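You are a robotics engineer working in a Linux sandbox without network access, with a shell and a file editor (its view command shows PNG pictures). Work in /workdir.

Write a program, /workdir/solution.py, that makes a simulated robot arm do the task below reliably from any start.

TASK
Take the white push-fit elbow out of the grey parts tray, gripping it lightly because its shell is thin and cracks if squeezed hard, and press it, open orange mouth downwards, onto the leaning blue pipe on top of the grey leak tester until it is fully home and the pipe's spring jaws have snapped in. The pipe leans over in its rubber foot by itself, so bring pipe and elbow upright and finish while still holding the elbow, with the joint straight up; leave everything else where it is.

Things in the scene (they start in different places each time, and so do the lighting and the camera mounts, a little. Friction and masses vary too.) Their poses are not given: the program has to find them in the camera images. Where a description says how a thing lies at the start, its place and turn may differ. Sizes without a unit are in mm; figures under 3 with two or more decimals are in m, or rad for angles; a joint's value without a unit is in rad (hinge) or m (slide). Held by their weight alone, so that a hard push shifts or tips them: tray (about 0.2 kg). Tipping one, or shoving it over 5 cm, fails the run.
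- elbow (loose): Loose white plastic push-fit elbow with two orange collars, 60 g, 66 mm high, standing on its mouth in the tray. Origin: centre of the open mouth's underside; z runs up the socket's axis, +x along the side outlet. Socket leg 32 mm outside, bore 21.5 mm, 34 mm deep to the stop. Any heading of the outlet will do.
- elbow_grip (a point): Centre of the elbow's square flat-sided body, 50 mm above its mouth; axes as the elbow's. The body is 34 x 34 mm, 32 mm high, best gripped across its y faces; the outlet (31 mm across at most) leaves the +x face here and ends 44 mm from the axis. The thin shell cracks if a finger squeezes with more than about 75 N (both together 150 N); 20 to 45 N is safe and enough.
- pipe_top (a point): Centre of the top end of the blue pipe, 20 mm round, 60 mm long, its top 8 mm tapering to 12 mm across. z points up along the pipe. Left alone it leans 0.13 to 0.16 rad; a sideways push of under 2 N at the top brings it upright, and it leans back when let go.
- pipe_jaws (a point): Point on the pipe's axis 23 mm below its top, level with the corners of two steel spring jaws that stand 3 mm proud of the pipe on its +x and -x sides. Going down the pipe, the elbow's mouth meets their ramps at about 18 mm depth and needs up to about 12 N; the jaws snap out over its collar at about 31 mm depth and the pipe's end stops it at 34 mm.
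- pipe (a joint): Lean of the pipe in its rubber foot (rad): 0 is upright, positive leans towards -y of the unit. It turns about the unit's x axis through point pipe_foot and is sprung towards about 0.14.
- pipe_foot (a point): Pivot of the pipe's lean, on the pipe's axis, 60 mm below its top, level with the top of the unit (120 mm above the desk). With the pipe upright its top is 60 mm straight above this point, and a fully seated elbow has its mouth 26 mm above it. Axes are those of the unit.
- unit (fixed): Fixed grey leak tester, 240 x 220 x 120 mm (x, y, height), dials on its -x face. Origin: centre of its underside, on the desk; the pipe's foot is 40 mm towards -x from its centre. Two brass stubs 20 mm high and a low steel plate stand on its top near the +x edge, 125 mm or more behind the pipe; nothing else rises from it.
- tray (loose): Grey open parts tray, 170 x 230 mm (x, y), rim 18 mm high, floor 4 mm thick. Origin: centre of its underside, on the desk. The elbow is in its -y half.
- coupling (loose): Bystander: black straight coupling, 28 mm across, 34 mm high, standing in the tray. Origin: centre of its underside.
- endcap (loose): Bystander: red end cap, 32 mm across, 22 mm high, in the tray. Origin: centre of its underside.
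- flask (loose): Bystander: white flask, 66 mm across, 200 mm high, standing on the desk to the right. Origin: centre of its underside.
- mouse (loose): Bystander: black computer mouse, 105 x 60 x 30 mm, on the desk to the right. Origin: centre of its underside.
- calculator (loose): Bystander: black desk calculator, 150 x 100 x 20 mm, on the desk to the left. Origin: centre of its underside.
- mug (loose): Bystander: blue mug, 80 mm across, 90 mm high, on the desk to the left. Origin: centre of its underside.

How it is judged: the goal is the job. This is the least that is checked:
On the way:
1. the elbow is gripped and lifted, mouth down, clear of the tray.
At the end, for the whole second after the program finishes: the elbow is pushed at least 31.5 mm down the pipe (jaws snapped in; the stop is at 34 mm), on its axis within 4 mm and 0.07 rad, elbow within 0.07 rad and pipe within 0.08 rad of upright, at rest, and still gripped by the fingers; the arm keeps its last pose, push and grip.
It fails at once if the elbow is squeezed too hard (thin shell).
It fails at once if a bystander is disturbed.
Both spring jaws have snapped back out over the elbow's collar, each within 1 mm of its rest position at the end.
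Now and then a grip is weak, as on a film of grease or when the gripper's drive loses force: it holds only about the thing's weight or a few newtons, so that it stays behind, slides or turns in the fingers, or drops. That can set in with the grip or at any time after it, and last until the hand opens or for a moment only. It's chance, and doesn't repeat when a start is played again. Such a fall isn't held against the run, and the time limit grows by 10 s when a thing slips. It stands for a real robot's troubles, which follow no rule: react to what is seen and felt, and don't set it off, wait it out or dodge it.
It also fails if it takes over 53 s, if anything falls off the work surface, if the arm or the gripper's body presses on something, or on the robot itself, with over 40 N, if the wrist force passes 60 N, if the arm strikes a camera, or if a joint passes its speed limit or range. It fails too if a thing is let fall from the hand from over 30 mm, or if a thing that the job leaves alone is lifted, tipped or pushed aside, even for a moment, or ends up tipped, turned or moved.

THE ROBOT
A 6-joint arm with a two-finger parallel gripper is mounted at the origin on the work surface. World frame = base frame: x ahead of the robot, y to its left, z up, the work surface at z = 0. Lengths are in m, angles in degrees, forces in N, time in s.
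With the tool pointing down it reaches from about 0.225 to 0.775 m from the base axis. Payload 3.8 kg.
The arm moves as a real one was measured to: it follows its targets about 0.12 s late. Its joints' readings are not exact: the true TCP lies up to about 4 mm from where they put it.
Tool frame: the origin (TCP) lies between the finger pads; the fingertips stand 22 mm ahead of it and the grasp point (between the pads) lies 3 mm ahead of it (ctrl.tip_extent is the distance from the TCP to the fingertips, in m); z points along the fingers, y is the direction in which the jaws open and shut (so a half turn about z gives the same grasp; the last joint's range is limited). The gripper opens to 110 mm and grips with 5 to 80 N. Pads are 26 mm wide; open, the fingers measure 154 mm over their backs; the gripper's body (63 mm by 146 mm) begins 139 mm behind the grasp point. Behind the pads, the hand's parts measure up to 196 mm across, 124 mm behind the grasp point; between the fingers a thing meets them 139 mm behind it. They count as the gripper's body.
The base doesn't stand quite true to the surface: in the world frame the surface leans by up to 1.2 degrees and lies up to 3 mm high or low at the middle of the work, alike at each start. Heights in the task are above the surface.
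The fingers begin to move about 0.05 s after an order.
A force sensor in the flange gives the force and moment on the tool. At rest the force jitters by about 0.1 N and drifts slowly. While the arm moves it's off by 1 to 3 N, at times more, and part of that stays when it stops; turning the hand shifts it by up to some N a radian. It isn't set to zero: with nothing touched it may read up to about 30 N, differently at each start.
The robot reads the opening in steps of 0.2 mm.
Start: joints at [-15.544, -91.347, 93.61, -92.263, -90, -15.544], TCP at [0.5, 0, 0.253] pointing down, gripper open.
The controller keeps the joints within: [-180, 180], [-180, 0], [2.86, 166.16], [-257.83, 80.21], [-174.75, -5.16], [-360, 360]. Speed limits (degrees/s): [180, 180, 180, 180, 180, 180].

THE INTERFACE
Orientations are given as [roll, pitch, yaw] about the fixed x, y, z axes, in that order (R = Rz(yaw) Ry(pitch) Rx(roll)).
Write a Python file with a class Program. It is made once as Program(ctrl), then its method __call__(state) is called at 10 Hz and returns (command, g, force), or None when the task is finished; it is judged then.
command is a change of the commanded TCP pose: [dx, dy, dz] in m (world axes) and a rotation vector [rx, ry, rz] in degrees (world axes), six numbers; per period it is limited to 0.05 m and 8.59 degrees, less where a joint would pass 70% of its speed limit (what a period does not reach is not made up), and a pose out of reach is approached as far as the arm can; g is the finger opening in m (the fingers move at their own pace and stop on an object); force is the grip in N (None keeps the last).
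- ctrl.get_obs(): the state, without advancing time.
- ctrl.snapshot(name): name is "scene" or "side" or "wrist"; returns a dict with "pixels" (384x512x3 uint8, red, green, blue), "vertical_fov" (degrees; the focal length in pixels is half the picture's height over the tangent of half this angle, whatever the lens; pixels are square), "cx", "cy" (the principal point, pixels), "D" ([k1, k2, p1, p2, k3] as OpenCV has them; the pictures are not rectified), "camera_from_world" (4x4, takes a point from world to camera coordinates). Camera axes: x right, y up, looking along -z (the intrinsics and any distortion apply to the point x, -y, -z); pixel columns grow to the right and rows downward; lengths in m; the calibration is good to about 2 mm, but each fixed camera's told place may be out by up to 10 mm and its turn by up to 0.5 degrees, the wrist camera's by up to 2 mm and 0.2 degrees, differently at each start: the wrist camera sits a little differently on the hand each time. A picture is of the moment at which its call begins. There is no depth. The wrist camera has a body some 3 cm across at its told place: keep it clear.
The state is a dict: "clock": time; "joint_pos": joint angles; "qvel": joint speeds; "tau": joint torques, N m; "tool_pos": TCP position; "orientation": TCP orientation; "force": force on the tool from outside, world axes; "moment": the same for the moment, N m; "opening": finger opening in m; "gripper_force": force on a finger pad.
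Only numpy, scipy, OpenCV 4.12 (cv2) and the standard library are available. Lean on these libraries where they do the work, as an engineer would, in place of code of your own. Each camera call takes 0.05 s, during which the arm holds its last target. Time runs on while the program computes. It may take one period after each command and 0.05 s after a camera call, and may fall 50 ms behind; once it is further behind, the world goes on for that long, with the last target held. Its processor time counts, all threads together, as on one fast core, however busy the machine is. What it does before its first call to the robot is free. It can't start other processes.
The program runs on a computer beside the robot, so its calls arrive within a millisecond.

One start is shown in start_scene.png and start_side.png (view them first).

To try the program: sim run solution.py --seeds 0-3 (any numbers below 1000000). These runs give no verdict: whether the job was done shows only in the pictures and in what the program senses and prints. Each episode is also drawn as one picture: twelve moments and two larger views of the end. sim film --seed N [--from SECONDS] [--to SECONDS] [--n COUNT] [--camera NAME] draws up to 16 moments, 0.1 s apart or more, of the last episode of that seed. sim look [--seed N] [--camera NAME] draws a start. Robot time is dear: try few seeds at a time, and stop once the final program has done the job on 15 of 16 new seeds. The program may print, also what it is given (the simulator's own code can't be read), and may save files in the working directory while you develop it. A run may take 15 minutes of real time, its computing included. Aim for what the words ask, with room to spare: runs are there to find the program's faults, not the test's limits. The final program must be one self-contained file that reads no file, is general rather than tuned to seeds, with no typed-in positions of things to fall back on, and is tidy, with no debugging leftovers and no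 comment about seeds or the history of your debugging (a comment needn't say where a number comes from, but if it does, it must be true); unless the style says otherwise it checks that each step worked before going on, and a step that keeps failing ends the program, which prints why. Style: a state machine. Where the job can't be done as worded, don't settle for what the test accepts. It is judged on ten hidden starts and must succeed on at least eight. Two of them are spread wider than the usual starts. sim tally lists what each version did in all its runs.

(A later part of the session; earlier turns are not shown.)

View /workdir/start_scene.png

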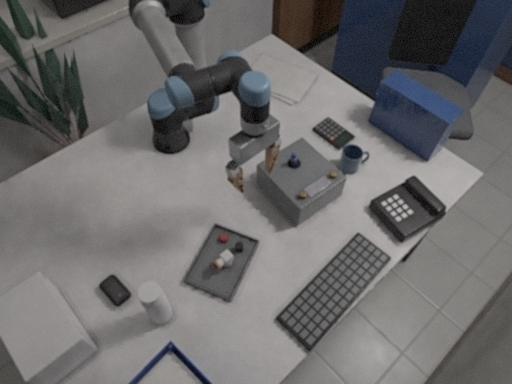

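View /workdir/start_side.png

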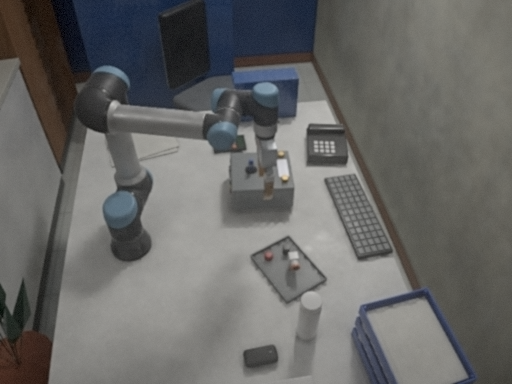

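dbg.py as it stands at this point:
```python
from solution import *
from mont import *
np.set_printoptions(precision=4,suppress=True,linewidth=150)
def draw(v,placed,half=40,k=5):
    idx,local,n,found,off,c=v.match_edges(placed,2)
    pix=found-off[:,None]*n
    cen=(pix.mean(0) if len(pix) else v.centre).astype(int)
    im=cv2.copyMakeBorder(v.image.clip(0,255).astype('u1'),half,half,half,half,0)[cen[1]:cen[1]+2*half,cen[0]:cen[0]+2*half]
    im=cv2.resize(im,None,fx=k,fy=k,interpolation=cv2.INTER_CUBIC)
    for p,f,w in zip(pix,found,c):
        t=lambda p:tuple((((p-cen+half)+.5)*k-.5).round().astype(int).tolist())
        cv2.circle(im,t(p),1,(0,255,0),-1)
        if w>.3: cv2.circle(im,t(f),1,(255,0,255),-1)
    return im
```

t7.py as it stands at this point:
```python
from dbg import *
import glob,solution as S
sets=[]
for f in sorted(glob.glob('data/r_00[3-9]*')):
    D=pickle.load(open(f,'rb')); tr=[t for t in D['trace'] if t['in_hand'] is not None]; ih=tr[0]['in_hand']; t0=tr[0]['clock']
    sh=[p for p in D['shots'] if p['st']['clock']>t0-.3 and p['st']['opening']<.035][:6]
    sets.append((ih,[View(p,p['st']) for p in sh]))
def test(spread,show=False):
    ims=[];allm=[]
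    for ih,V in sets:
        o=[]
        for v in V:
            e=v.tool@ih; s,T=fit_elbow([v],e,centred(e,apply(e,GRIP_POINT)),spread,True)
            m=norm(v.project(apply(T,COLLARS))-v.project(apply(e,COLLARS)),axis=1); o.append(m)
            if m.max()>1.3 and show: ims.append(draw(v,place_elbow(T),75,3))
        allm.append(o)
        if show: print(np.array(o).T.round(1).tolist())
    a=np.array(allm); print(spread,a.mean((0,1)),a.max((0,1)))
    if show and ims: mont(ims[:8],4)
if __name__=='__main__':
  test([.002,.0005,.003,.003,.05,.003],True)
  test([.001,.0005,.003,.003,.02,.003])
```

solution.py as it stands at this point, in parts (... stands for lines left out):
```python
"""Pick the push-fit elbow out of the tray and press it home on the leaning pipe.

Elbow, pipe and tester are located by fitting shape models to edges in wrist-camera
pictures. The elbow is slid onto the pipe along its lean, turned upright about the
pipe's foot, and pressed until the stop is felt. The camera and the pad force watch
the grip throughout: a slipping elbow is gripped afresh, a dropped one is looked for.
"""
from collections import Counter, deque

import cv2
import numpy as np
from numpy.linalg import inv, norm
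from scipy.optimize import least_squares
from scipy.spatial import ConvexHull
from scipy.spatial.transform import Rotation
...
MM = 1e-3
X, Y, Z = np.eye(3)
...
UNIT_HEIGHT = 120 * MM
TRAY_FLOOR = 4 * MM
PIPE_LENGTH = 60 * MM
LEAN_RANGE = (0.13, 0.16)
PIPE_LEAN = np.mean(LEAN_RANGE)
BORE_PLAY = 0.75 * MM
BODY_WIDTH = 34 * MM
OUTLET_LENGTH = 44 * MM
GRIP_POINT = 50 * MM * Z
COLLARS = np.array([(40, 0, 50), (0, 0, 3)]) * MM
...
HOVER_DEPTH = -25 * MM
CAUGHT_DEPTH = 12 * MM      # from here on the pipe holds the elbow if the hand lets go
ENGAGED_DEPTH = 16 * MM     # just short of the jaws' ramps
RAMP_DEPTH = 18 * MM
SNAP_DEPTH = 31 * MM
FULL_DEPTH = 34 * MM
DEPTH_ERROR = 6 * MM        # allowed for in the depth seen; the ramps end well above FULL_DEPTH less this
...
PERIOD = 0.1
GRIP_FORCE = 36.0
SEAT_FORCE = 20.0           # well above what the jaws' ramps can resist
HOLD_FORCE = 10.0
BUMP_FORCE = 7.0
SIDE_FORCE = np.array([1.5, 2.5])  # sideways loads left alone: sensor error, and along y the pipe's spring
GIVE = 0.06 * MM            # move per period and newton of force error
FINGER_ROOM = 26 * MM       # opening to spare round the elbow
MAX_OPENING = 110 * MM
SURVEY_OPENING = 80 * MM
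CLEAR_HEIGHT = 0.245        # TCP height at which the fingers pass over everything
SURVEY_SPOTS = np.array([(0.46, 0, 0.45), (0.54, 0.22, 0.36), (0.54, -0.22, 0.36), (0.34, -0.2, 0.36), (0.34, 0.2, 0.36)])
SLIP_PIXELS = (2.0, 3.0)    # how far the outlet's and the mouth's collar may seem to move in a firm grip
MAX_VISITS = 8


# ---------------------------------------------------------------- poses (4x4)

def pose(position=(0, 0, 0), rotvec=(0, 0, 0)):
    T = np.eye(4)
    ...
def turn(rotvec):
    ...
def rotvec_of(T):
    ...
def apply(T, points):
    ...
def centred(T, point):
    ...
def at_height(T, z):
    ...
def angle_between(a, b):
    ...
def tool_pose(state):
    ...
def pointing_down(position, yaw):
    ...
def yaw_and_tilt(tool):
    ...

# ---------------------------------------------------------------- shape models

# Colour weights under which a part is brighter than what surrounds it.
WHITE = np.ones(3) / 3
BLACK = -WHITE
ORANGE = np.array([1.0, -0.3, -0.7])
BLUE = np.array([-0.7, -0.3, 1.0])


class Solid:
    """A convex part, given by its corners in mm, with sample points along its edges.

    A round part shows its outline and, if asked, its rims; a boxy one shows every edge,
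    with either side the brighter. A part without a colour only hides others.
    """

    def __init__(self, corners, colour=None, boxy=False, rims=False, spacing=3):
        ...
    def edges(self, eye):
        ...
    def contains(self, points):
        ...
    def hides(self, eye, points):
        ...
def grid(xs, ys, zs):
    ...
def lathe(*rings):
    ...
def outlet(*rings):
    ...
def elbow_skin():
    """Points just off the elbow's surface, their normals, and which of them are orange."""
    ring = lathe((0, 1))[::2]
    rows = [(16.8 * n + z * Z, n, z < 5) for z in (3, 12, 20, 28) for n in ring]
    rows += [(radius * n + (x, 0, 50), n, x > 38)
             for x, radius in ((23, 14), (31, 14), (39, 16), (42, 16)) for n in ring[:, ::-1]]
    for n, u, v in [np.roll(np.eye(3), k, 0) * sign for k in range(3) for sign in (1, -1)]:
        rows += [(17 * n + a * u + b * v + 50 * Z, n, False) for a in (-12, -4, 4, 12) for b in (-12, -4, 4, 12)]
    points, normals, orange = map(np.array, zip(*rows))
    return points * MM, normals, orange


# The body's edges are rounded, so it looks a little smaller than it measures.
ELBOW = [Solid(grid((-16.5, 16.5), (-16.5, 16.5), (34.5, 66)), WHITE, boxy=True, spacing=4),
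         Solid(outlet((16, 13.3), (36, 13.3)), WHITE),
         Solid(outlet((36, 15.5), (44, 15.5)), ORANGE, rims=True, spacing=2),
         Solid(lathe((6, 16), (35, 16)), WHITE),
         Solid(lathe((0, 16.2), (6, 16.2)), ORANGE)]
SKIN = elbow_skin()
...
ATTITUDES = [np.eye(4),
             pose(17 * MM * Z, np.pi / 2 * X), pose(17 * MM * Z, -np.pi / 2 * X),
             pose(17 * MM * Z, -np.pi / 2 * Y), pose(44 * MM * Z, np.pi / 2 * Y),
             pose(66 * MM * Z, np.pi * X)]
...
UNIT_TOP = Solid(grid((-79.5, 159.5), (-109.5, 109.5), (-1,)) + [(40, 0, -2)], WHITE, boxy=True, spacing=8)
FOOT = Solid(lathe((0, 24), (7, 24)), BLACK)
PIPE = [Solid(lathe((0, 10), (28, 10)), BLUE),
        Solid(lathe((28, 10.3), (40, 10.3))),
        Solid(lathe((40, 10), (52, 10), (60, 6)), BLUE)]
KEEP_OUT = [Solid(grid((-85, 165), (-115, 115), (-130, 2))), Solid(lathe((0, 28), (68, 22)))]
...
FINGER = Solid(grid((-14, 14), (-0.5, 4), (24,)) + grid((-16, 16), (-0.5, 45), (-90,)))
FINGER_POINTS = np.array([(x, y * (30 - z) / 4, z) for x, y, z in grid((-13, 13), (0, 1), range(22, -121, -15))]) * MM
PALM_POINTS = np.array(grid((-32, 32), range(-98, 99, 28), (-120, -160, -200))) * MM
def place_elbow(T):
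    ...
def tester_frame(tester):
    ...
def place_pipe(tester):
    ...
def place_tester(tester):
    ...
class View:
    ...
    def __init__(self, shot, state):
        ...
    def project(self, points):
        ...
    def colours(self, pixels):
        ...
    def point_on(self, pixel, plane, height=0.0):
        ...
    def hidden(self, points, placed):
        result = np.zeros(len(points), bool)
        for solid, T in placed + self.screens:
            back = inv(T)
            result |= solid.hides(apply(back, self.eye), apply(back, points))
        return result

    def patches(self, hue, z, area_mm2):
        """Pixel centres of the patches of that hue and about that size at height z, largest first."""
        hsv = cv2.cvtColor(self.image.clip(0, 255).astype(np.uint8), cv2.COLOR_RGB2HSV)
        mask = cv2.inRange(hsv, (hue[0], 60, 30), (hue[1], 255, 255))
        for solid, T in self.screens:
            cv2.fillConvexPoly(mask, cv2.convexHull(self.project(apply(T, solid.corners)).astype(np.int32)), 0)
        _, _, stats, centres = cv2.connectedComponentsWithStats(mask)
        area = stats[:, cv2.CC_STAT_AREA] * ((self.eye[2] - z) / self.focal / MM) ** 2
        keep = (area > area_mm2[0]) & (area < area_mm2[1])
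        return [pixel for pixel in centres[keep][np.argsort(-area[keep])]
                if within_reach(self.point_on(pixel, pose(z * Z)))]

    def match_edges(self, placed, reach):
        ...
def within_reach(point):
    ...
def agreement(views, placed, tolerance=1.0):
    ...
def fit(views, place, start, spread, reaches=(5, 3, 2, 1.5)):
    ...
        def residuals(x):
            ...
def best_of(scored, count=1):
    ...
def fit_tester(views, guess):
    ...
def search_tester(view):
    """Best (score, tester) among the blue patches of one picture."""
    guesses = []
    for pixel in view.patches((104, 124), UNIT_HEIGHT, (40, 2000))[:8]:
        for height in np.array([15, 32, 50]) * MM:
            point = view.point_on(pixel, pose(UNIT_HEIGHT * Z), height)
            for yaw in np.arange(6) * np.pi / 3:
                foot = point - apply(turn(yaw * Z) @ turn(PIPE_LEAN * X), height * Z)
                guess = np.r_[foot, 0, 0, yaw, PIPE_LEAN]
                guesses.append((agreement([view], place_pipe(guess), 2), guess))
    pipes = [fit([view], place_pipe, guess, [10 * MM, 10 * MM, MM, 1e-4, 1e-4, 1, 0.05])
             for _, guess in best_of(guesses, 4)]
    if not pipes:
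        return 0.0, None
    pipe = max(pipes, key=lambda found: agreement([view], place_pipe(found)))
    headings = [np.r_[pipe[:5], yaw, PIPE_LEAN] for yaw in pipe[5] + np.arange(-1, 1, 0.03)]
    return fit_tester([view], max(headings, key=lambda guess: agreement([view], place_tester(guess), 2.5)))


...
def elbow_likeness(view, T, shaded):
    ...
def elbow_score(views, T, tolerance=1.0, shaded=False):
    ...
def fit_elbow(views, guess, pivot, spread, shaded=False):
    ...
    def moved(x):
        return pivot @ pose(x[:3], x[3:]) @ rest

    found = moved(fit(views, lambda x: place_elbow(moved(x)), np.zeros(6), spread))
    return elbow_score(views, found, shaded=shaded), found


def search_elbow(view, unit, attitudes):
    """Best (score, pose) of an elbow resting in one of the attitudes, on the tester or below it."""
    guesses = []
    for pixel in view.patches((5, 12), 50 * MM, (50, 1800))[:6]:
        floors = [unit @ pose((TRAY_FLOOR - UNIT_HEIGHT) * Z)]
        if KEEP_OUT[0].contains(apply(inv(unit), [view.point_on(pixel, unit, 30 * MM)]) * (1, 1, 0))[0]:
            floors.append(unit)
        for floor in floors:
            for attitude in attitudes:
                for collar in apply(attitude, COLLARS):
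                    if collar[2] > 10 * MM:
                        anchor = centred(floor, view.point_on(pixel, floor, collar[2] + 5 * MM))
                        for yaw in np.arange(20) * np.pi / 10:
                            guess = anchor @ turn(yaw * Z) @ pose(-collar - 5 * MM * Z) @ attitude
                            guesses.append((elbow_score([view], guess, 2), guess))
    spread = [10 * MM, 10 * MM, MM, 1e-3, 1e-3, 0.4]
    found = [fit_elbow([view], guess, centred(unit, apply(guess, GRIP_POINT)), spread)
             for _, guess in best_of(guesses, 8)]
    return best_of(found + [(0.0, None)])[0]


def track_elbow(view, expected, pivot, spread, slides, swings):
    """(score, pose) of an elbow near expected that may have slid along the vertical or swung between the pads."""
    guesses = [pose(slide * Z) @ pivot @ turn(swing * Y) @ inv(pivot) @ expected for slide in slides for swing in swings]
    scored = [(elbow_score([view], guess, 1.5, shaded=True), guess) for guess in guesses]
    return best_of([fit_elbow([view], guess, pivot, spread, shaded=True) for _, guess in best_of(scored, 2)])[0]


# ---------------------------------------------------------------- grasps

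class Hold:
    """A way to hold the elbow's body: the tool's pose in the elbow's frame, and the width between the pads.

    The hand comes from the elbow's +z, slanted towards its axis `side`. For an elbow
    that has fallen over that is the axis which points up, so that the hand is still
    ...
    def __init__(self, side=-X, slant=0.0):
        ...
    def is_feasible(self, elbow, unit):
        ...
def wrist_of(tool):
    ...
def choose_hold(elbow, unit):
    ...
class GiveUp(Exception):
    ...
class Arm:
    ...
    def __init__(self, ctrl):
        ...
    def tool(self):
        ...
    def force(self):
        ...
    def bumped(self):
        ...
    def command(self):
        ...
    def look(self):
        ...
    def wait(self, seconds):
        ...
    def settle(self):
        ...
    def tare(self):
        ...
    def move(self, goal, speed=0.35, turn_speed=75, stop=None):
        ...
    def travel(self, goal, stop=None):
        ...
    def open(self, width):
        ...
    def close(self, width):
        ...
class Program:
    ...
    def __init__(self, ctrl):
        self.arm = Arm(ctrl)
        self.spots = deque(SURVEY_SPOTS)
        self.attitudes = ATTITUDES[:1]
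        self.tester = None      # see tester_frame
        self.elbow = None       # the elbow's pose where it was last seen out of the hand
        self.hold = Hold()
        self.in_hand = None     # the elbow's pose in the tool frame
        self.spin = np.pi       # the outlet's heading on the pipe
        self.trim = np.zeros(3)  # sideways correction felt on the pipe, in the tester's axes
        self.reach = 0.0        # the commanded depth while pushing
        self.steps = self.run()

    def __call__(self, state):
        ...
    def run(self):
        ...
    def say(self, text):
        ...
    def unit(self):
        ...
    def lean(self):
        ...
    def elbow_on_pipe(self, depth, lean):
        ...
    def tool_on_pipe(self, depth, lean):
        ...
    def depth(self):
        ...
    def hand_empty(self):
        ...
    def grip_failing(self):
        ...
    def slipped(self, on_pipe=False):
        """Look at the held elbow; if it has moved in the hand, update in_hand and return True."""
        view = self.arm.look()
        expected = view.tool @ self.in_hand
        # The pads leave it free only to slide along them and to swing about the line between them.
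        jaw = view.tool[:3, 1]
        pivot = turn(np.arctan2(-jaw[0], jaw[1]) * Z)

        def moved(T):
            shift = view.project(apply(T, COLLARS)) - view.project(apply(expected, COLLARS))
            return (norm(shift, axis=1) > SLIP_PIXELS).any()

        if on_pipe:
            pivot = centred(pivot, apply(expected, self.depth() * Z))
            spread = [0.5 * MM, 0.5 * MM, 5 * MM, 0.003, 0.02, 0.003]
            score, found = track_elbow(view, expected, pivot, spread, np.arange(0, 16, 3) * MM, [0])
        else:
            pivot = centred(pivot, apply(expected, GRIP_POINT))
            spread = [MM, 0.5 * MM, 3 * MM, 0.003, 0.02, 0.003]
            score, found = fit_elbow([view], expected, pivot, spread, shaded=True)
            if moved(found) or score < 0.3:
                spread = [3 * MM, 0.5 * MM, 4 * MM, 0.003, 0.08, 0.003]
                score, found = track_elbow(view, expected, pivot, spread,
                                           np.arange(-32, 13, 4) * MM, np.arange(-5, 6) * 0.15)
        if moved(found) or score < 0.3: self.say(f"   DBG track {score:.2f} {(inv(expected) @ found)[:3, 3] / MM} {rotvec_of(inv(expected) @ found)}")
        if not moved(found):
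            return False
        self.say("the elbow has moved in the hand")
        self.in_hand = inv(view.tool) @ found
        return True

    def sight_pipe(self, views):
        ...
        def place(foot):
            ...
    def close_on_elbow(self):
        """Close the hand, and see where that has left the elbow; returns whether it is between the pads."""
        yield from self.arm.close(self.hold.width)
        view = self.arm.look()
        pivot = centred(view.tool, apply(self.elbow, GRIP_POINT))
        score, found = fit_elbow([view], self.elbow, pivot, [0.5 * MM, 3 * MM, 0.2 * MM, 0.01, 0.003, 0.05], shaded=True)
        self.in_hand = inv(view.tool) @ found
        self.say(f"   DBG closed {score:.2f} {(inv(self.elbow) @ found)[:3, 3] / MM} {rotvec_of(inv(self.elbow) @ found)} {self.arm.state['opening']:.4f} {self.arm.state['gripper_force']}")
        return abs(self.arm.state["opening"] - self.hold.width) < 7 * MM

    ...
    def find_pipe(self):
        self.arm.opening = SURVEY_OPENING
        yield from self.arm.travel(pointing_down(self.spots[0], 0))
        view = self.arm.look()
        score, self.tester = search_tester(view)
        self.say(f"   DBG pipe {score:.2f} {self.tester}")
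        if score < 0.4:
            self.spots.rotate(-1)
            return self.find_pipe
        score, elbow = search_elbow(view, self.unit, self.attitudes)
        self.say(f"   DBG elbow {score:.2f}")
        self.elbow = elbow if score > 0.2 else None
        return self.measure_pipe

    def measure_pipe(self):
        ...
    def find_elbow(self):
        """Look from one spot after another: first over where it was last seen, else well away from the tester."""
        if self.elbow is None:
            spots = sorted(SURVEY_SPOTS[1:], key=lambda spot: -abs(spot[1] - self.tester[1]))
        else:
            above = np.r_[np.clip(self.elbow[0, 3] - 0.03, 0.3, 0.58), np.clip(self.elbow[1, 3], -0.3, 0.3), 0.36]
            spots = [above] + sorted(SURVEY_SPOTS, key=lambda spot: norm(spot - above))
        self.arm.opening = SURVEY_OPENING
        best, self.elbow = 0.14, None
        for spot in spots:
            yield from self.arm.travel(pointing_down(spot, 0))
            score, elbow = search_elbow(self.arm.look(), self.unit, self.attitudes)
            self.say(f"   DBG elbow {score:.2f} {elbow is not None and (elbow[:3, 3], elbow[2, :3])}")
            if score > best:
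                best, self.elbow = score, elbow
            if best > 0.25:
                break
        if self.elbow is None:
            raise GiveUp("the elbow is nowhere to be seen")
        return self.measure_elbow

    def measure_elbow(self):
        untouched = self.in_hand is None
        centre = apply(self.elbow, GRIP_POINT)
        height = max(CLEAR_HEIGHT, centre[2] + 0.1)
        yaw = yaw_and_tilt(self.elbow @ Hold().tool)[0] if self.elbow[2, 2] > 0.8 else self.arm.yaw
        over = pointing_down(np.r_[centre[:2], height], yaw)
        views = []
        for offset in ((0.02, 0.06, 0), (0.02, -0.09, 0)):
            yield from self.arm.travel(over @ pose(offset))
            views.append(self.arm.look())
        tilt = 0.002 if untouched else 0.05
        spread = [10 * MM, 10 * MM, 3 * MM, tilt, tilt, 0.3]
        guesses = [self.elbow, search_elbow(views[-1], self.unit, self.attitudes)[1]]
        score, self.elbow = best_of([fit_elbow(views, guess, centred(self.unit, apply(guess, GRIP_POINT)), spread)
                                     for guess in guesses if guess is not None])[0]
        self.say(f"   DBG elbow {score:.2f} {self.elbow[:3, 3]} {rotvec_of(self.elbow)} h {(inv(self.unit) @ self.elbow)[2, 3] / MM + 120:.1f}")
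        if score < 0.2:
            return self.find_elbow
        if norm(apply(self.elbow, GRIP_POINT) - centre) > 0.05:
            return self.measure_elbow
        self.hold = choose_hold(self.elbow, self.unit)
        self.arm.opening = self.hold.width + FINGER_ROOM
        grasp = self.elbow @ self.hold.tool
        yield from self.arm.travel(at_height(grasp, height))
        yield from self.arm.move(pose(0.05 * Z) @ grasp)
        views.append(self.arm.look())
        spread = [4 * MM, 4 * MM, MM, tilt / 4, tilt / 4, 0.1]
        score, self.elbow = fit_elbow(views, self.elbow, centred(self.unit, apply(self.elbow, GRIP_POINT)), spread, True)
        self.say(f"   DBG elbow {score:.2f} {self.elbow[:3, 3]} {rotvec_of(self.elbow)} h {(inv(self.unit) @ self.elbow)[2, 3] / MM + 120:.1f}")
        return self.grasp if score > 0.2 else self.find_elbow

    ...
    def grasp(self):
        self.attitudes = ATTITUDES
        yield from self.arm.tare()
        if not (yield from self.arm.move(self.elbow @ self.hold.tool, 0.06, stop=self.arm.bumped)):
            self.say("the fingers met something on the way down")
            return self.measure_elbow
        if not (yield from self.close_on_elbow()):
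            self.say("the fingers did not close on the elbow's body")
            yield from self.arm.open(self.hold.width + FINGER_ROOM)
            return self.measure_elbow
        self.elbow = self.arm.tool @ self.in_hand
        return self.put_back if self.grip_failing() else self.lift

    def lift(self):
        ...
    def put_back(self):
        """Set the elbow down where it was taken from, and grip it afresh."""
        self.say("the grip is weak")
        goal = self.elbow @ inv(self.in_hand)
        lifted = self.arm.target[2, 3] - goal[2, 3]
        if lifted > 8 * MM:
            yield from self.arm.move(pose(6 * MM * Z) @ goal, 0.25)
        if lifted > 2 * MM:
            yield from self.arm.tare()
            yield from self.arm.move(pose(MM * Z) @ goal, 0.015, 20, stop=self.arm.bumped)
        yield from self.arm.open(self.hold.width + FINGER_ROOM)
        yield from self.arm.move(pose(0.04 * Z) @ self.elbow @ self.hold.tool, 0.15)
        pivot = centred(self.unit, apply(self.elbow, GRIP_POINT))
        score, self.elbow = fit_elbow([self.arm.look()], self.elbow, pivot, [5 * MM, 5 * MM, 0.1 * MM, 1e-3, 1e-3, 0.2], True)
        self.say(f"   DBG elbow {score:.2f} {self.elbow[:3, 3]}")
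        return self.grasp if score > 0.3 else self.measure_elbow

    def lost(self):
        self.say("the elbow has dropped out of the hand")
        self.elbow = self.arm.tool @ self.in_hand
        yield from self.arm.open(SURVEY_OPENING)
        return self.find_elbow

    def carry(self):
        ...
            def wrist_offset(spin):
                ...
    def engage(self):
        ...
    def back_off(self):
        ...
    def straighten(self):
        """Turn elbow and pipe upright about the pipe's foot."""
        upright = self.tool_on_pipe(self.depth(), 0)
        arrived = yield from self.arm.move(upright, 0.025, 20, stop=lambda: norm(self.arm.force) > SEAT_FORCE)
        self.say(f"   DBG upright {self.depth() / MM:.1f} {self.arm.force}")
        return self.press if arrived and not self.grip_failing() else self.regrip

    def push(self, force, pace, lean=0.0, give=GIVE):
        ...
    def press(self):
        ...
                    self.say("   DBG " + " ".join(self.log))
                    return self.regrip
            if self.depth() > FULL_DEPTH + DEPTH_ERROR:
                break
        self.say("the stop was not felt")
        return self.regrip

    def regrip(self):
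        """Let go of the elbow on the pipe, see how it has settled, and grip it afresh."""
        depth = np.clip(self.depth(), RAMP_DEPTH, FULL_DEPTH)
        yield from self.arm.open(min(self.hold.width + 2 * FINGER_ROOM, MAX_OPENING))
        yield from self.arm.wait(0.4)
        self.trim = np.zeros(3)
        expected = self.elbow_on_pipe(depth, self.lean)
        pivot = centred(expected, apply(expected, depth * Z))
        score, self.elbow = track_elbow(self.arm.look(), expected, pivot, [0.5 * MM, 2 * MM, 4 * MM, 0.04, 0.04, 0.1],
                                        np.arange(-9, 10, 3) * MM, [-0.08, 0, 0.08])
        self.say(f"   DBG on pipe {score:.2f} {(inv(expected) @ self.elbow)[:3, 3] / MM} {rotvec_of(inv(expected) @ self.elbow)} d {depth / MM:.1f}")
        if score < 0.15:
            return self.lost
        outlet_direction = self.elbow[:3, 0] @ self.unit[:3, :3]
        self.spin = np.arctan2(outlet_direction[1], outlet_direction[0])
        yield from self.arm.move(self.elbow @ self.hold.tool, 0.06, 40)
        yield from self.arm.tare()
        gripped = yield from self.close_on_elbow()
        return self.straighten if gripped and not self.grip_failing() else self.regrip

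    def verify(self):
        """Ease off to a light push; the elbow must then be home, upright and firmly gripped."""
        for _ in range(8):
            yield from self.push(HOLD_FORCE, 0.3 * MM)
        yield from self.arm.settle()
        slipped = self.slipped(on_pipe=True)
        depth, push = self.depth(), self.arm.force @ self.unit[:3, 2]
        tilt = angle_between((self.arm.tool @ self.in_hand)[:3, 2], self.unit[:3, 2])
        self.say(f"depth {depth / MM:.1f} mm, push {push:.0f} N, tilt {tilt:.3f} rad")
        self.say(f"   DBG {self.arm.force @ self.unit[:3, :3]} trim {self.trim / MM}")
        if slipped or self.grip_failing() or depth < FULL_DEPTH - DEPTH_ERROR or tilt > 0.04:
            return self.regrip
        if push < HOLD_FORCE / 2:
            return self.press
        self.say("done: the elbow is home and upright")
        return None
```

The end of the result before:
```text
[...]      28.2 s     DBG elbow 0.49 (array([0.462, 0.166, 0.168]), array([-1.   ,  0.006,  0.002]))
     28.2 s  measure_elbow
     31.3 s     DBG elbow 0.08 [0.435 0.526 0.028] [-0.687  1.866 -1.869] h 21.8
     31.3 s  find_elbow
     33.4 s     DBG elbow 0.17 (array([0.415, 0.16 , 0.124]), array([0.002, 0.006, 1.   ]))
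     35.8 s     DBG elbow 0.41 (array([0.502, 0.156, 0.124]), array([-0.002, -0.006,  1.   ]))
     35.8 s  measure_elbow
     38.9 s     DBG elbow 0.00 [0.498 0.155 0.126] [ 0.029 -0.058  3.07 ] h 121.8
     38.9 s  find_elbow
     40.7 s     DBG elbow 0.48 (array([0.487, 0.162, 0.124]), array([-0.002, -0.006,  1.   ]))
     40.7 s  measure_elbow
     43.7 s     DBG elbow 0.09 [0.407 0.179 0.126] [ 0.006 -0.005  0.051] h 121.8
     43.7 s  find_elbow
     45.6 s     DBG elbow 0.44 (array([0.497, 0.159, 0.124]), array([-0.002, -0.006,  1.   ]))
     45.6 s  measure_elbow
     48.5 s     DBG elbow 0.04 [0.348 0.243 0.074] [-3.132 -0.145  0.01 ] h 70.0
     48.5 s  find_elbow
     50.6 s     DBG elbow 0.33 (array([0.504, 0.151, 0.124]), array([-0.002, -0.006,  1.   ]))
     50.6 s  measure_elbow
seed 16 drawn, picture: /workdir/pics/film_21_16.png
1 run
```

```bash
cd /workdir; python3 - <<'E'
from dbg import *
import glob
ims=[]
D=pickle.load(open(sorted(glob.glob('data/r_018*'))[-1],'rb')) if glob.glob('data/r_018*') else None
print(sorted(glob.glob('data/r_01[5-9]*')))
if D:
  for p in D['shots']:
    if 20<p['st']['clock']<24: ims.append(p['pixels'])
D=pickle.load(open(glob.glob('data/r_015*')[0],'rb'))
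ims+=[p['pixels'] for p in D['shots'][-3:]]
mont(ims)
E
sim film --seed 16 --from 20.3 --to 21.8 --n 12 --camera wrist
```

View /workdir/m.png

```text
['data/r_015_24130_278.pkl', 'data/r_016_25181_658.pkl', 'data/r_017_26862_216.pkl']
picture: /workdir/pics/part_1_16.png
```

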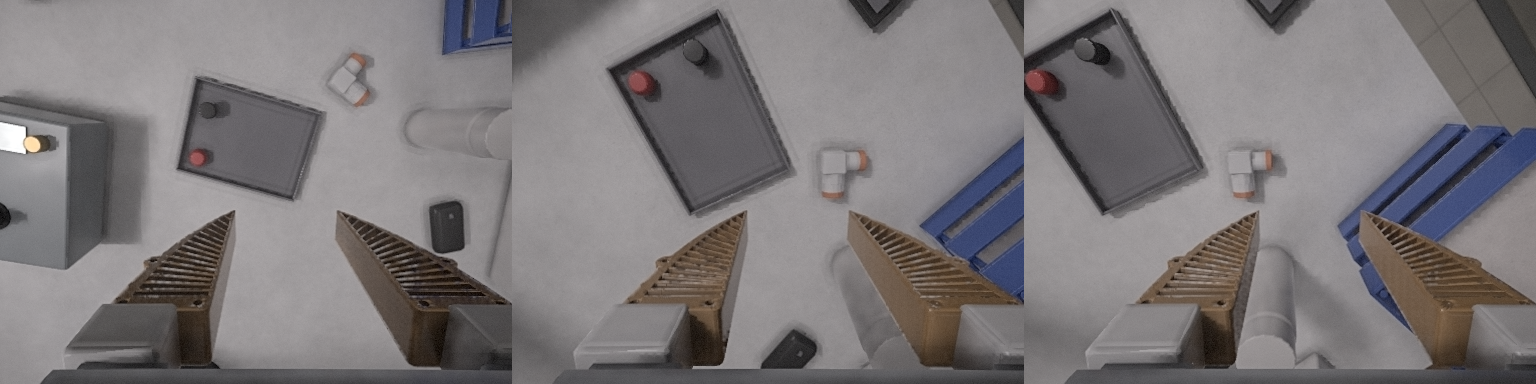

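View /workdir/pics/part_1_16.png

```bash
cd /workdir; cat > t9.py <<'E'
from dbg import *
import glob
D=pickle.load(open(glob.glob('data/r_015*')[0],'rb')); U=tester_frame(D['tester']); ims=[]
for p in D['shots'][-3:]:
    v=View(p,p['st']); print(v.patches((5,12),.05,(50,1800)))
    for k in (0,1,2,5):
        s,T=search_elbow(v,U,[ATTITUDES[k]]); print(k,round(s,2),round(elbow_likeness(v,T,False),2),round(agreement([v],place_elbow(T)),2)); ims.append(draw(v,place_elbow(T)))
mont(ims,4)
E
python3 t9.py
```

View /workdir/m.png

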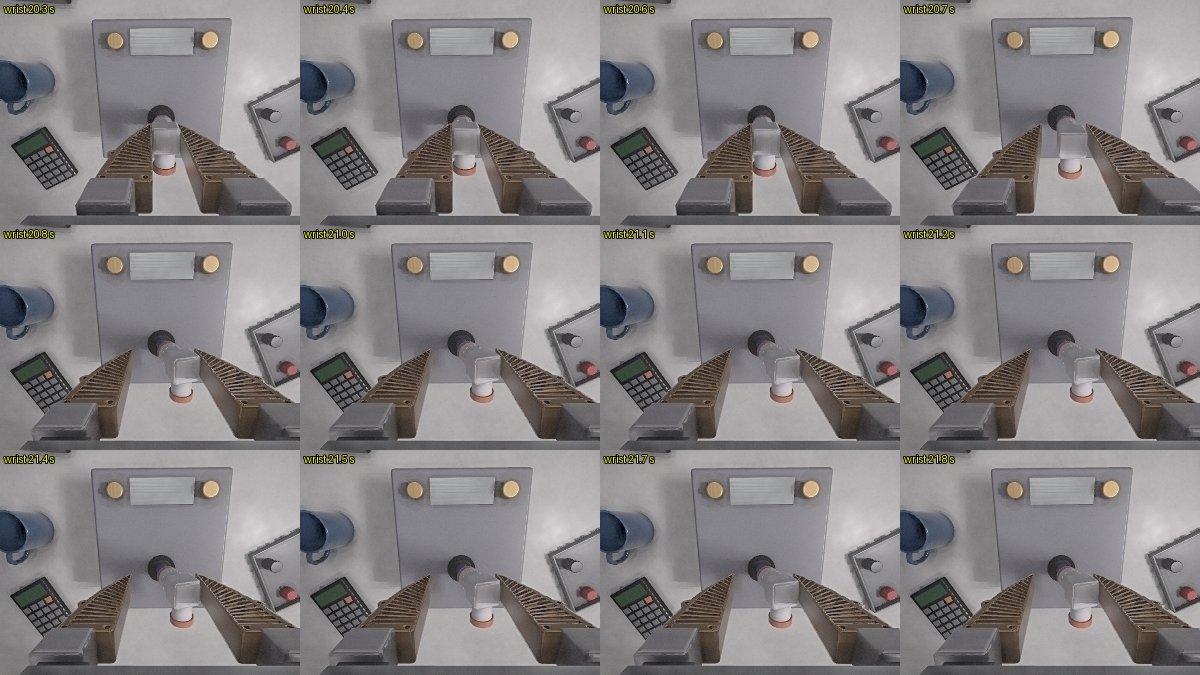

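```text
[array([358.1758,  59.1978]), array([362.0735,  99.1471])]
0 0.31 0.8 0.39
1 0.27 0.86 0.32
2 0.5 1.0 0.5
5 0.3 0.8 0.38
[array([350.5424, 160.0339]), array([320.191 , 194.8539])]
0 0.3 1.0 0.3
1 0.21 0.74 0.29
2 0.46 1.0 0.46
5 0.36 1.0 0.36
[array([244.6964, 160.    ]), array([219.7717, 194.6196])]
0 0.3 0.8 0.37
1 0.24 0.53 0.45
2 0.49 0.87 0.57
5 0.34 0.8 0.43
```

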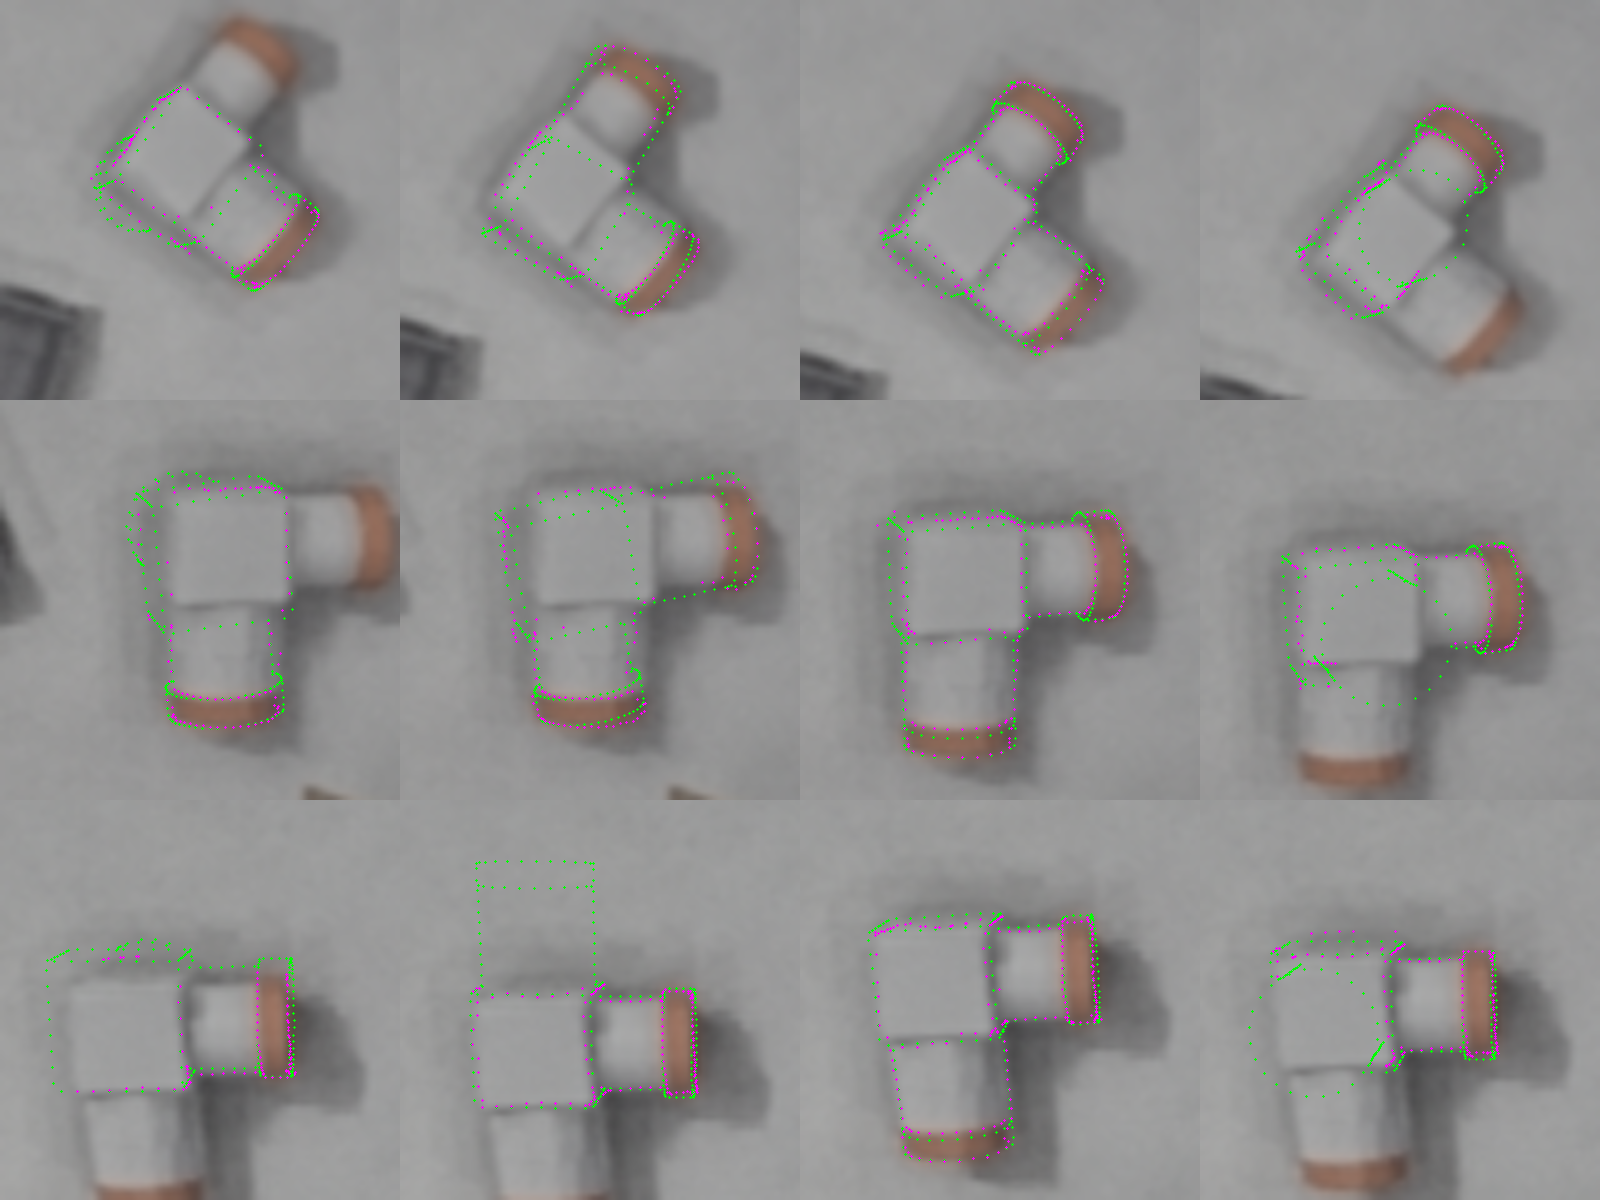

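```bash
cd /workdir; python3 - <<'E'
s=open('solution.py').read()
def rep(a,b):
    global s
    assert a in s,a
    s=s.replace(a,b)
rep("Solid(lathe((6, 16), (35, 16)), WHITE)","Solid(lathe((7, 16), (35, 16)), WHITE)")
rep("Solid(lathe((0, 16.2), (6, 16.2)), ORANGE)]","Solid(lathe((0, 16.2), (7, 16.2)), ORANGE)]")
rep('''    def patches(self, hue, z, area_mm2):
        """Pixel centres of the patches of that hue and about that size at height z, largest first."""
        hsv = cv2.cvtColor(self.image.clip(0, 255).astype(np.uint8), cv2.COLOR_RGB2HSV)
        mask = cv2.inRange(hsv, (hue[0], 60, 30), (hue[1], 255, 255))
        for solid, T in self.screens:
            cv2.fillConvexPoly(mask, cv2.convexHull(self.project(apply(T, solid.corners)).astype(np.int32)), 0)
        _, _, stats, centres = cv2.connectedComponentsWithStats(mask)
''','''    def mask(self, hue, without=()):
        """The pixels in that range of hues, less those covered by the hand or by the placed solids."""
        hsv = cv2.cvtColor(self.image.clip(0, 255).astype(np.uint8), cv2.COLOR_RGB2HSV)
        mask = cv2.inRange(hsv, (hue[0], 60, 30), (hue[1], 255, 255))
        for solid, T in [*self.screens, *without]:
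            cv2.fillConvexPoly(mask, cv2.convexHull(self.project(apply(T, solid.corners)).round().astype(np.int32)), 0)
        return mask

    def patches(self, hue, z, area_mm2):
        """Pixel centres of the patches of that hue and about that size at height z, largest first."""
        _, _, stats, centres = cv2.connectedComponentsWithStats(self.mask(hue))
''')
rep("view.patches((104, 124),","view.patches(PIPE_HUES,")
rep("BLUE = np.array([-0.7, -0.3, 1.0])\n","BLUE = np.array([-0.7, -0.3, 1.0])\nCOLLAR_HUES = (5, 12)\nPIPE_HUES = (104, 124)\n")
a=s.index("def search_elbow("); b=s.index("# ---------------------------------------------------------------- grasps")
s=s[:a]+'''def orange_explained(view, T):
    """Share of the orange pixels near an elbow at T that its collars cover."""
    centre = apply(T, GRIP_POINT)
    near = np.zeros(view.image.shape[:2], np.uint8)
    cv2.circle(near, view.project(centre).astype(int).tolist(), int(65 * MM * view.focal / norm(centre - view.eye)), 255, -1)
    collars = [(solid, T) for solid in ELBOW if solid.colour is ORANGE]
    left, total = (cv2.countNonZero(near & view.mask(COLLAR_HUES, without)) for without in (collars, []))
    return 1 - left / (total + 1)


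def best_elbow(views, guesses, unit, spread):
    """Best (score, pose) that the guesses can be refined to; spread is in the tester's axes."""
    found = [fit_elbow(views, guess, centred(unit, apply(guess, GRIP_POINT)), spread) for guess in guesses]
    found = [(score * np.mean([orange_explained(view, T) for view in views]), T) for score, T in found if score > 0]
    return best_of(found + [(0.0, None)])[0]


def search_elbow(view, tester, fallen):
    """Best (score, pose) of an elbow standing in the tray or, if it may have fallen, anywhere it can come to rest."""
    unit = tester_frame(tester)
    yaws = [turn(yaw * Z) for yaw in np.arange(20) * np.pi / 10]
    families = defaultdict(list)
    for pixel in view.patches(COLLAR_HUES, 50 * MM, (50, 1800))[:6]:
        floors = [unit @ pose((TRAY_FLOOR - UNIT_HEIGHT) * Z)]
        if fallen and KEEP_OUT[0].contains(apply(inv(unit), [view.point_on(pixel, unit, 30 * MM)]) * (1, 1, 0))[0]:
            floors.append(unit)
        for floor, (family, attitude) in product(floors, enumerate(ATTITUDES if fallen else ATTITUDES[:1])):
            for collar in apply(attitude, COLLARS) + 5 * MM * Z:
                if collar[2] > 15 * MM:
                    anchor = centred(floor, view.point_on(pixel, floor, collar[2]))
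                    families[family] += [anchor @ yaw @ pose(-collar) @ attitude for yaw in yaws]
    if fallen:
        families["on the pipe"] = [unit @ turn(tester[6] * X) @ pose((PIPE_LENGTH - depth) * Z) @ yaw
                                   for depth in (RAMP_DEPTH, FULL_DEPTH) for yaw in yaws]
    guesses = [guess for family in families.values()
               for score, guess in best_of([(elbow_score([view], T, 2), T) for T in family], 3 if fallen else 6) if score > 0]
    return best_elbow([view], guesses, unit, [10 * MM, 10 * MM, MM, 1e-3, 1e-3, 0.4])


def track_elbow(view, expected, pivot, spread, slides=(0,), turns=((0, 0, 0),)):
    """(score, pose) of an elbow near expected, tried slid along the vertical and turned about pivot."""
    guesses = [pose(slide * Z) @ pivot @ turn(rotvec) @ inv(pivot) @ expected for slide in slides for rotvec in turns]
    scored = [(elbow_score([view], guess, 1.5, shaded=True), guess) for guess in guesses]
    return best_of([fit_elbow([view], guess, pivot, spread, shaded=True) for _, guess in best_of(scored, 3)])[0]


'''+s[b:]
rep("from collections import Counter, deque\n","from collections import Counter, defaultdict, deque\nfrom itertools import product\n")
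rep("np.arange(0, 16, 3) * MM, [0])","np.arange(0, 16, 3) * MM)")
rep("np.arange(-5, 6) * 0.15)","np.outer(np.arange(-5, 6), 0.15 * Y))")
rep("        self.attitudes = ATTITUDES[:1]\n","        self.touched = False    # until then the elbow stands on its mouth in the tray\n")
rep("self.attitudes = ATTITUDES","self.touched = True")
s=s.replace("self.unit, self.attitudes)","self.tester, self.touched)")
rep("        untouched = self.in_hand is None\n","")
rep("tilt = 0.002 if untouched else 0.05","tilt = 0.05 if self.touched else 0.002")
rep('''        guesses = [self.elbow, search_elbow(views[-1], self.tester, self.touched)[1]]
        score, self.elbow = best_of([fit_elbow(views, guess, centred(self.unit, apply(guess, GRIP_POINT)), spread)
                                     for guess in guesses if guess is not None])[0]
        self.say(f"   DBG elbow {score:.2f} {self.elbow[:3, 3]} {rotvec_of(self.elbow)} h {(inv(self.unit) @ self.elbow)[2, 3] / MM + 120:.1f}")
        if score < 0.2:
            return self.find_elbow
''','''        guesses = [self.elbow, search_elbow(views[-1], self.tester, self.touched)[1]]
        score, elbow = best_elbow(views, [guess for guess in guesses if guess is not None], self.unit, spread)
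        self.say(f"   DBG elbow {score:.2f}")
        if score < 0.2:
            return self.find_elbow
        self.elbow = elbow
''')
rep('''        self.elbow = self.arm.tool @ self.in_hand
        return self.put_back if''','''        self.elbow = self.arm.tool @ self.in_hand
        if KEEP_OUT[1].contains(apply(inv(self.unit), [self.elbow[:3, 3]]))[0]:
            return self.regrip if self.grip_failing() else self.straighten
        return self.put_back if''')
rep('''        """Turn elbow and pipe upright about the pipe's foot."""
''','''        """Turn elbow and pipe upright about the pipe's foot."""
''')
rep('''        self.in_hand = inv(view.tool) @ found
        self.say(f"   DBG closed''','''        self.in_hand = inv(view.tool) @ found
        outlet_direction = found[:3, 0] @ self.unit[:3, :3]
        self.spin = np.arctan2(outlet_direction[1], outlet_direction[0])
        self.say(f"   DBG closed''')
a=s.index("    def regrip("); b=s.index("    def verify")
s=s[:a]+'''    def regrip(self):
        """Let the pipe lean back, let go of the elbow, see how it has settled, and grip it afresh."""
        depth = self.depth()
        self.trim = np.zeros(3)
        if not self.hand_empty():
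            yield from self.arm.move(self.tool_on_pipe(depth, self.lean), 0.03, 25,
                                     stop=lambda: norm(self.arm.force) > 1.5 * SEAT_FORCE)
        yield from self.arm.open(self.hold.width + FINGER_ROOM)
        yield from self.arm.wait(0.2)
        depth = np.clip(depth, RAMP_DEPTH, FULL_DEPTH)
        expected = self.elbow_on_pipe(depth, self.lean)
        pivot = centred(expected, apply(expected, depth * Z))
        wobble = (-0.08, 0, 0.08)
        score, elbow = track_elbow(self.arm.look(), expected, pivot, [0.5 * MM, 2 * MM, 3 * MM, 0.04, 0.04, 0.1],
                                   np.array([-4, 0, 4]) * MM, grid(wobble, wobble, (-0.3, -0.15, 0, 0.15, 0.3)))
        self.say(f"   DBG on pipe {score:.2f} {(inv(expected) @ elbow)[:3, 3] / MM} {rotvec_of(inv(expected) @ elbow)} d {depth / MM:.1f}")
        if score < 0.3:
            self.elbow = expected
            return self.find_elbow
        self.elbow = elbow
        return self.grasp

'''+s[b:]
rep('''        yield from self.arm.tare()
        if not (yield from self.arm.move(self.elbow @ self.hold.tool, 0.06, stop=self.arm.bumped)):''','''        yield from self.arm.tare()
        if not (yield from self.arm.move(self.elbow @ self.hold.tool, 0.06, 40, stop=self.arm.bumped)):''')
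rep("MAX_VISITS = 8","MAX_VISITS = 9")
open('solution.py','w').write(s)
E
cat > t9.py <<'E'
from dbg import *
import glob,time
for f in sorted(glob.glob('data/r_0[01][2-9]*'))[1:]:
    D=pickle.load(open(f,'rb')); U=D['tester']; o=[]
    for p in D['shots']:
        if p['st']['opening']>.078 and p['st']['tool_pos'][2]>.24 and (p['st']['clock']<2 or p['st']['clock']>6):
            v=View(p,p['st']); t=time.time(); s,T=search_elbow(v,U,p['st']['clock']>12)
            o.append(f"{p['st']['clock']:.0f}s {s:.2f} {T is not None and T[2,:3].round().astype(int)} ({time.time()-t:.1f})")
    print(f[5:16],' | '.join(o))
E
python3 t9.py; python3 -c "
from t7 import *
test([.001,.0005,.003,.003,.02,.003])"
```

```text
r_003_5823_ 1s 0.50 [0 0 1] (0.2) | 7s 0.54 [0 0 1] (0.1) | 8s 0.63 [0 0 1] (0.1)
r_003_5827_ 1s 0.47 [0 0 1] (0.2) | 7s 0.61 [0 0 1] (0.1) | 8s 0.57 [0 0 1] (0.1)
r_003_5828_ 1s 0.35 [0 0 1] (0.2) | 7s 0.57 [0 0 1] (0.1) | 8s 0.51 [0 0 1] (0.1)
r_006_9772_ 1s 0.60 [0 0 1] (0.2) | 8s 0.50 [0 0 1] (0.1) | 9s 0.58 [0 0 1] (0.1)
r_006_9775_ 1s 0.06 [0 0 1] (0.1) | 7s 0.07 [0 0 1] (0.1) | 8s 0.06 [0 0 1] (0.1) | 10s 0.52 [0 0 1] (0.1) | 12s 0.46 [0 0 1] (0.5) | 13s 0.59 [0 0 1] (0.5)
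r_006_9776_ 1s 0.66 [0 0 1] (0.2) | 6s 0.51 [0 0 1] (0.1) | 7s 0.62 [0 0 1] (0.1)
r_006_9777_ 1s 0.46 [0 0 1] (0.2) | 7s 0.52 [0 0 1] (0.1) | 8s 0.45 [0 0 1] (0.1)
r_008_12455 1s 0.58 [0 0 1] (0.2) | 7s 0.51 [0 0 1] (0.2) | 8s 0.52 [0 0 1] (0.1)
r_008_12475 1s 0.58 [0 0 1] (0.1) | 8s 0.48 [0 0 1] (0.1) | 9s 0.59 [0 0 1] (0.2)
r_012_18306 1s 0.51 [0 0 1] (0.2) | 7s 0.60 [0 0 1] (0.1) | 8s 0.59 [0 0 1] (0.2) | 18s 0.48 [1 0 0] (0.8) | 20s 0.65 [1 0 0] (0.7) | 21s 0.62 [1 0 0] (0.6)
r_012_18307 1s 0.57 [0 0 1] (0.1) | 7s 0.58 [0 0 1] (0.2) | 8s 0.61 [0 0 1] (0.1) | 17s 0.54 [0 1 0] (0.8) | 19s 0.54 [0 1 0] (0.9) | 20s 0.63 [0 1 0] (0.9)
r_012_18308 1s 0.60 [0 0 1] (0.1) | 8s 0.62 [0 0 1] (0.1) | 9s 0.60 [0 0 1] (0.1) | 19s 0.48 [0 1 0] (0.7) | 21s 0.67 [0 1 0] (0.8) | 22s 0.56 [0 1 0] (0.8)
r_015_24130 1s 0.64 [0 0 1] (0.2) | 7s 0.58 [0 0 1] (0.1) | 9s 0.51 [0 0 1] (0.1) | 18s 0.52 [ 0 -1  0] (0.8) | 20s 0.47 [ 0 -1  0] (0.8) | 21s 0.51 [ 0 -1  0] (0.8)
r_016_25181 1s 0.33 [0 0 1] (0.1) | 8s 0.62 [0 0 1] (0.1) | 9s 0.51 [0 0 1] (0.1) | 23s 0.36 [0 1 0] (0.9) | 25s 0.46 [0 1 0] (0.9) | 26s 0.39 [0 1 0] (0.8)
r_017_26862 1s 0.66 [0 0 1] (0.2) | 7s 0.50 [0 0 1] (0.1) | 8s 0.62 [0 0 1] (0.1)
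[0.001, 0.0005, 0.003, 0.003, 0.02, 0.003] [0.5596 0.5336] [1.0386 1.2016]
```

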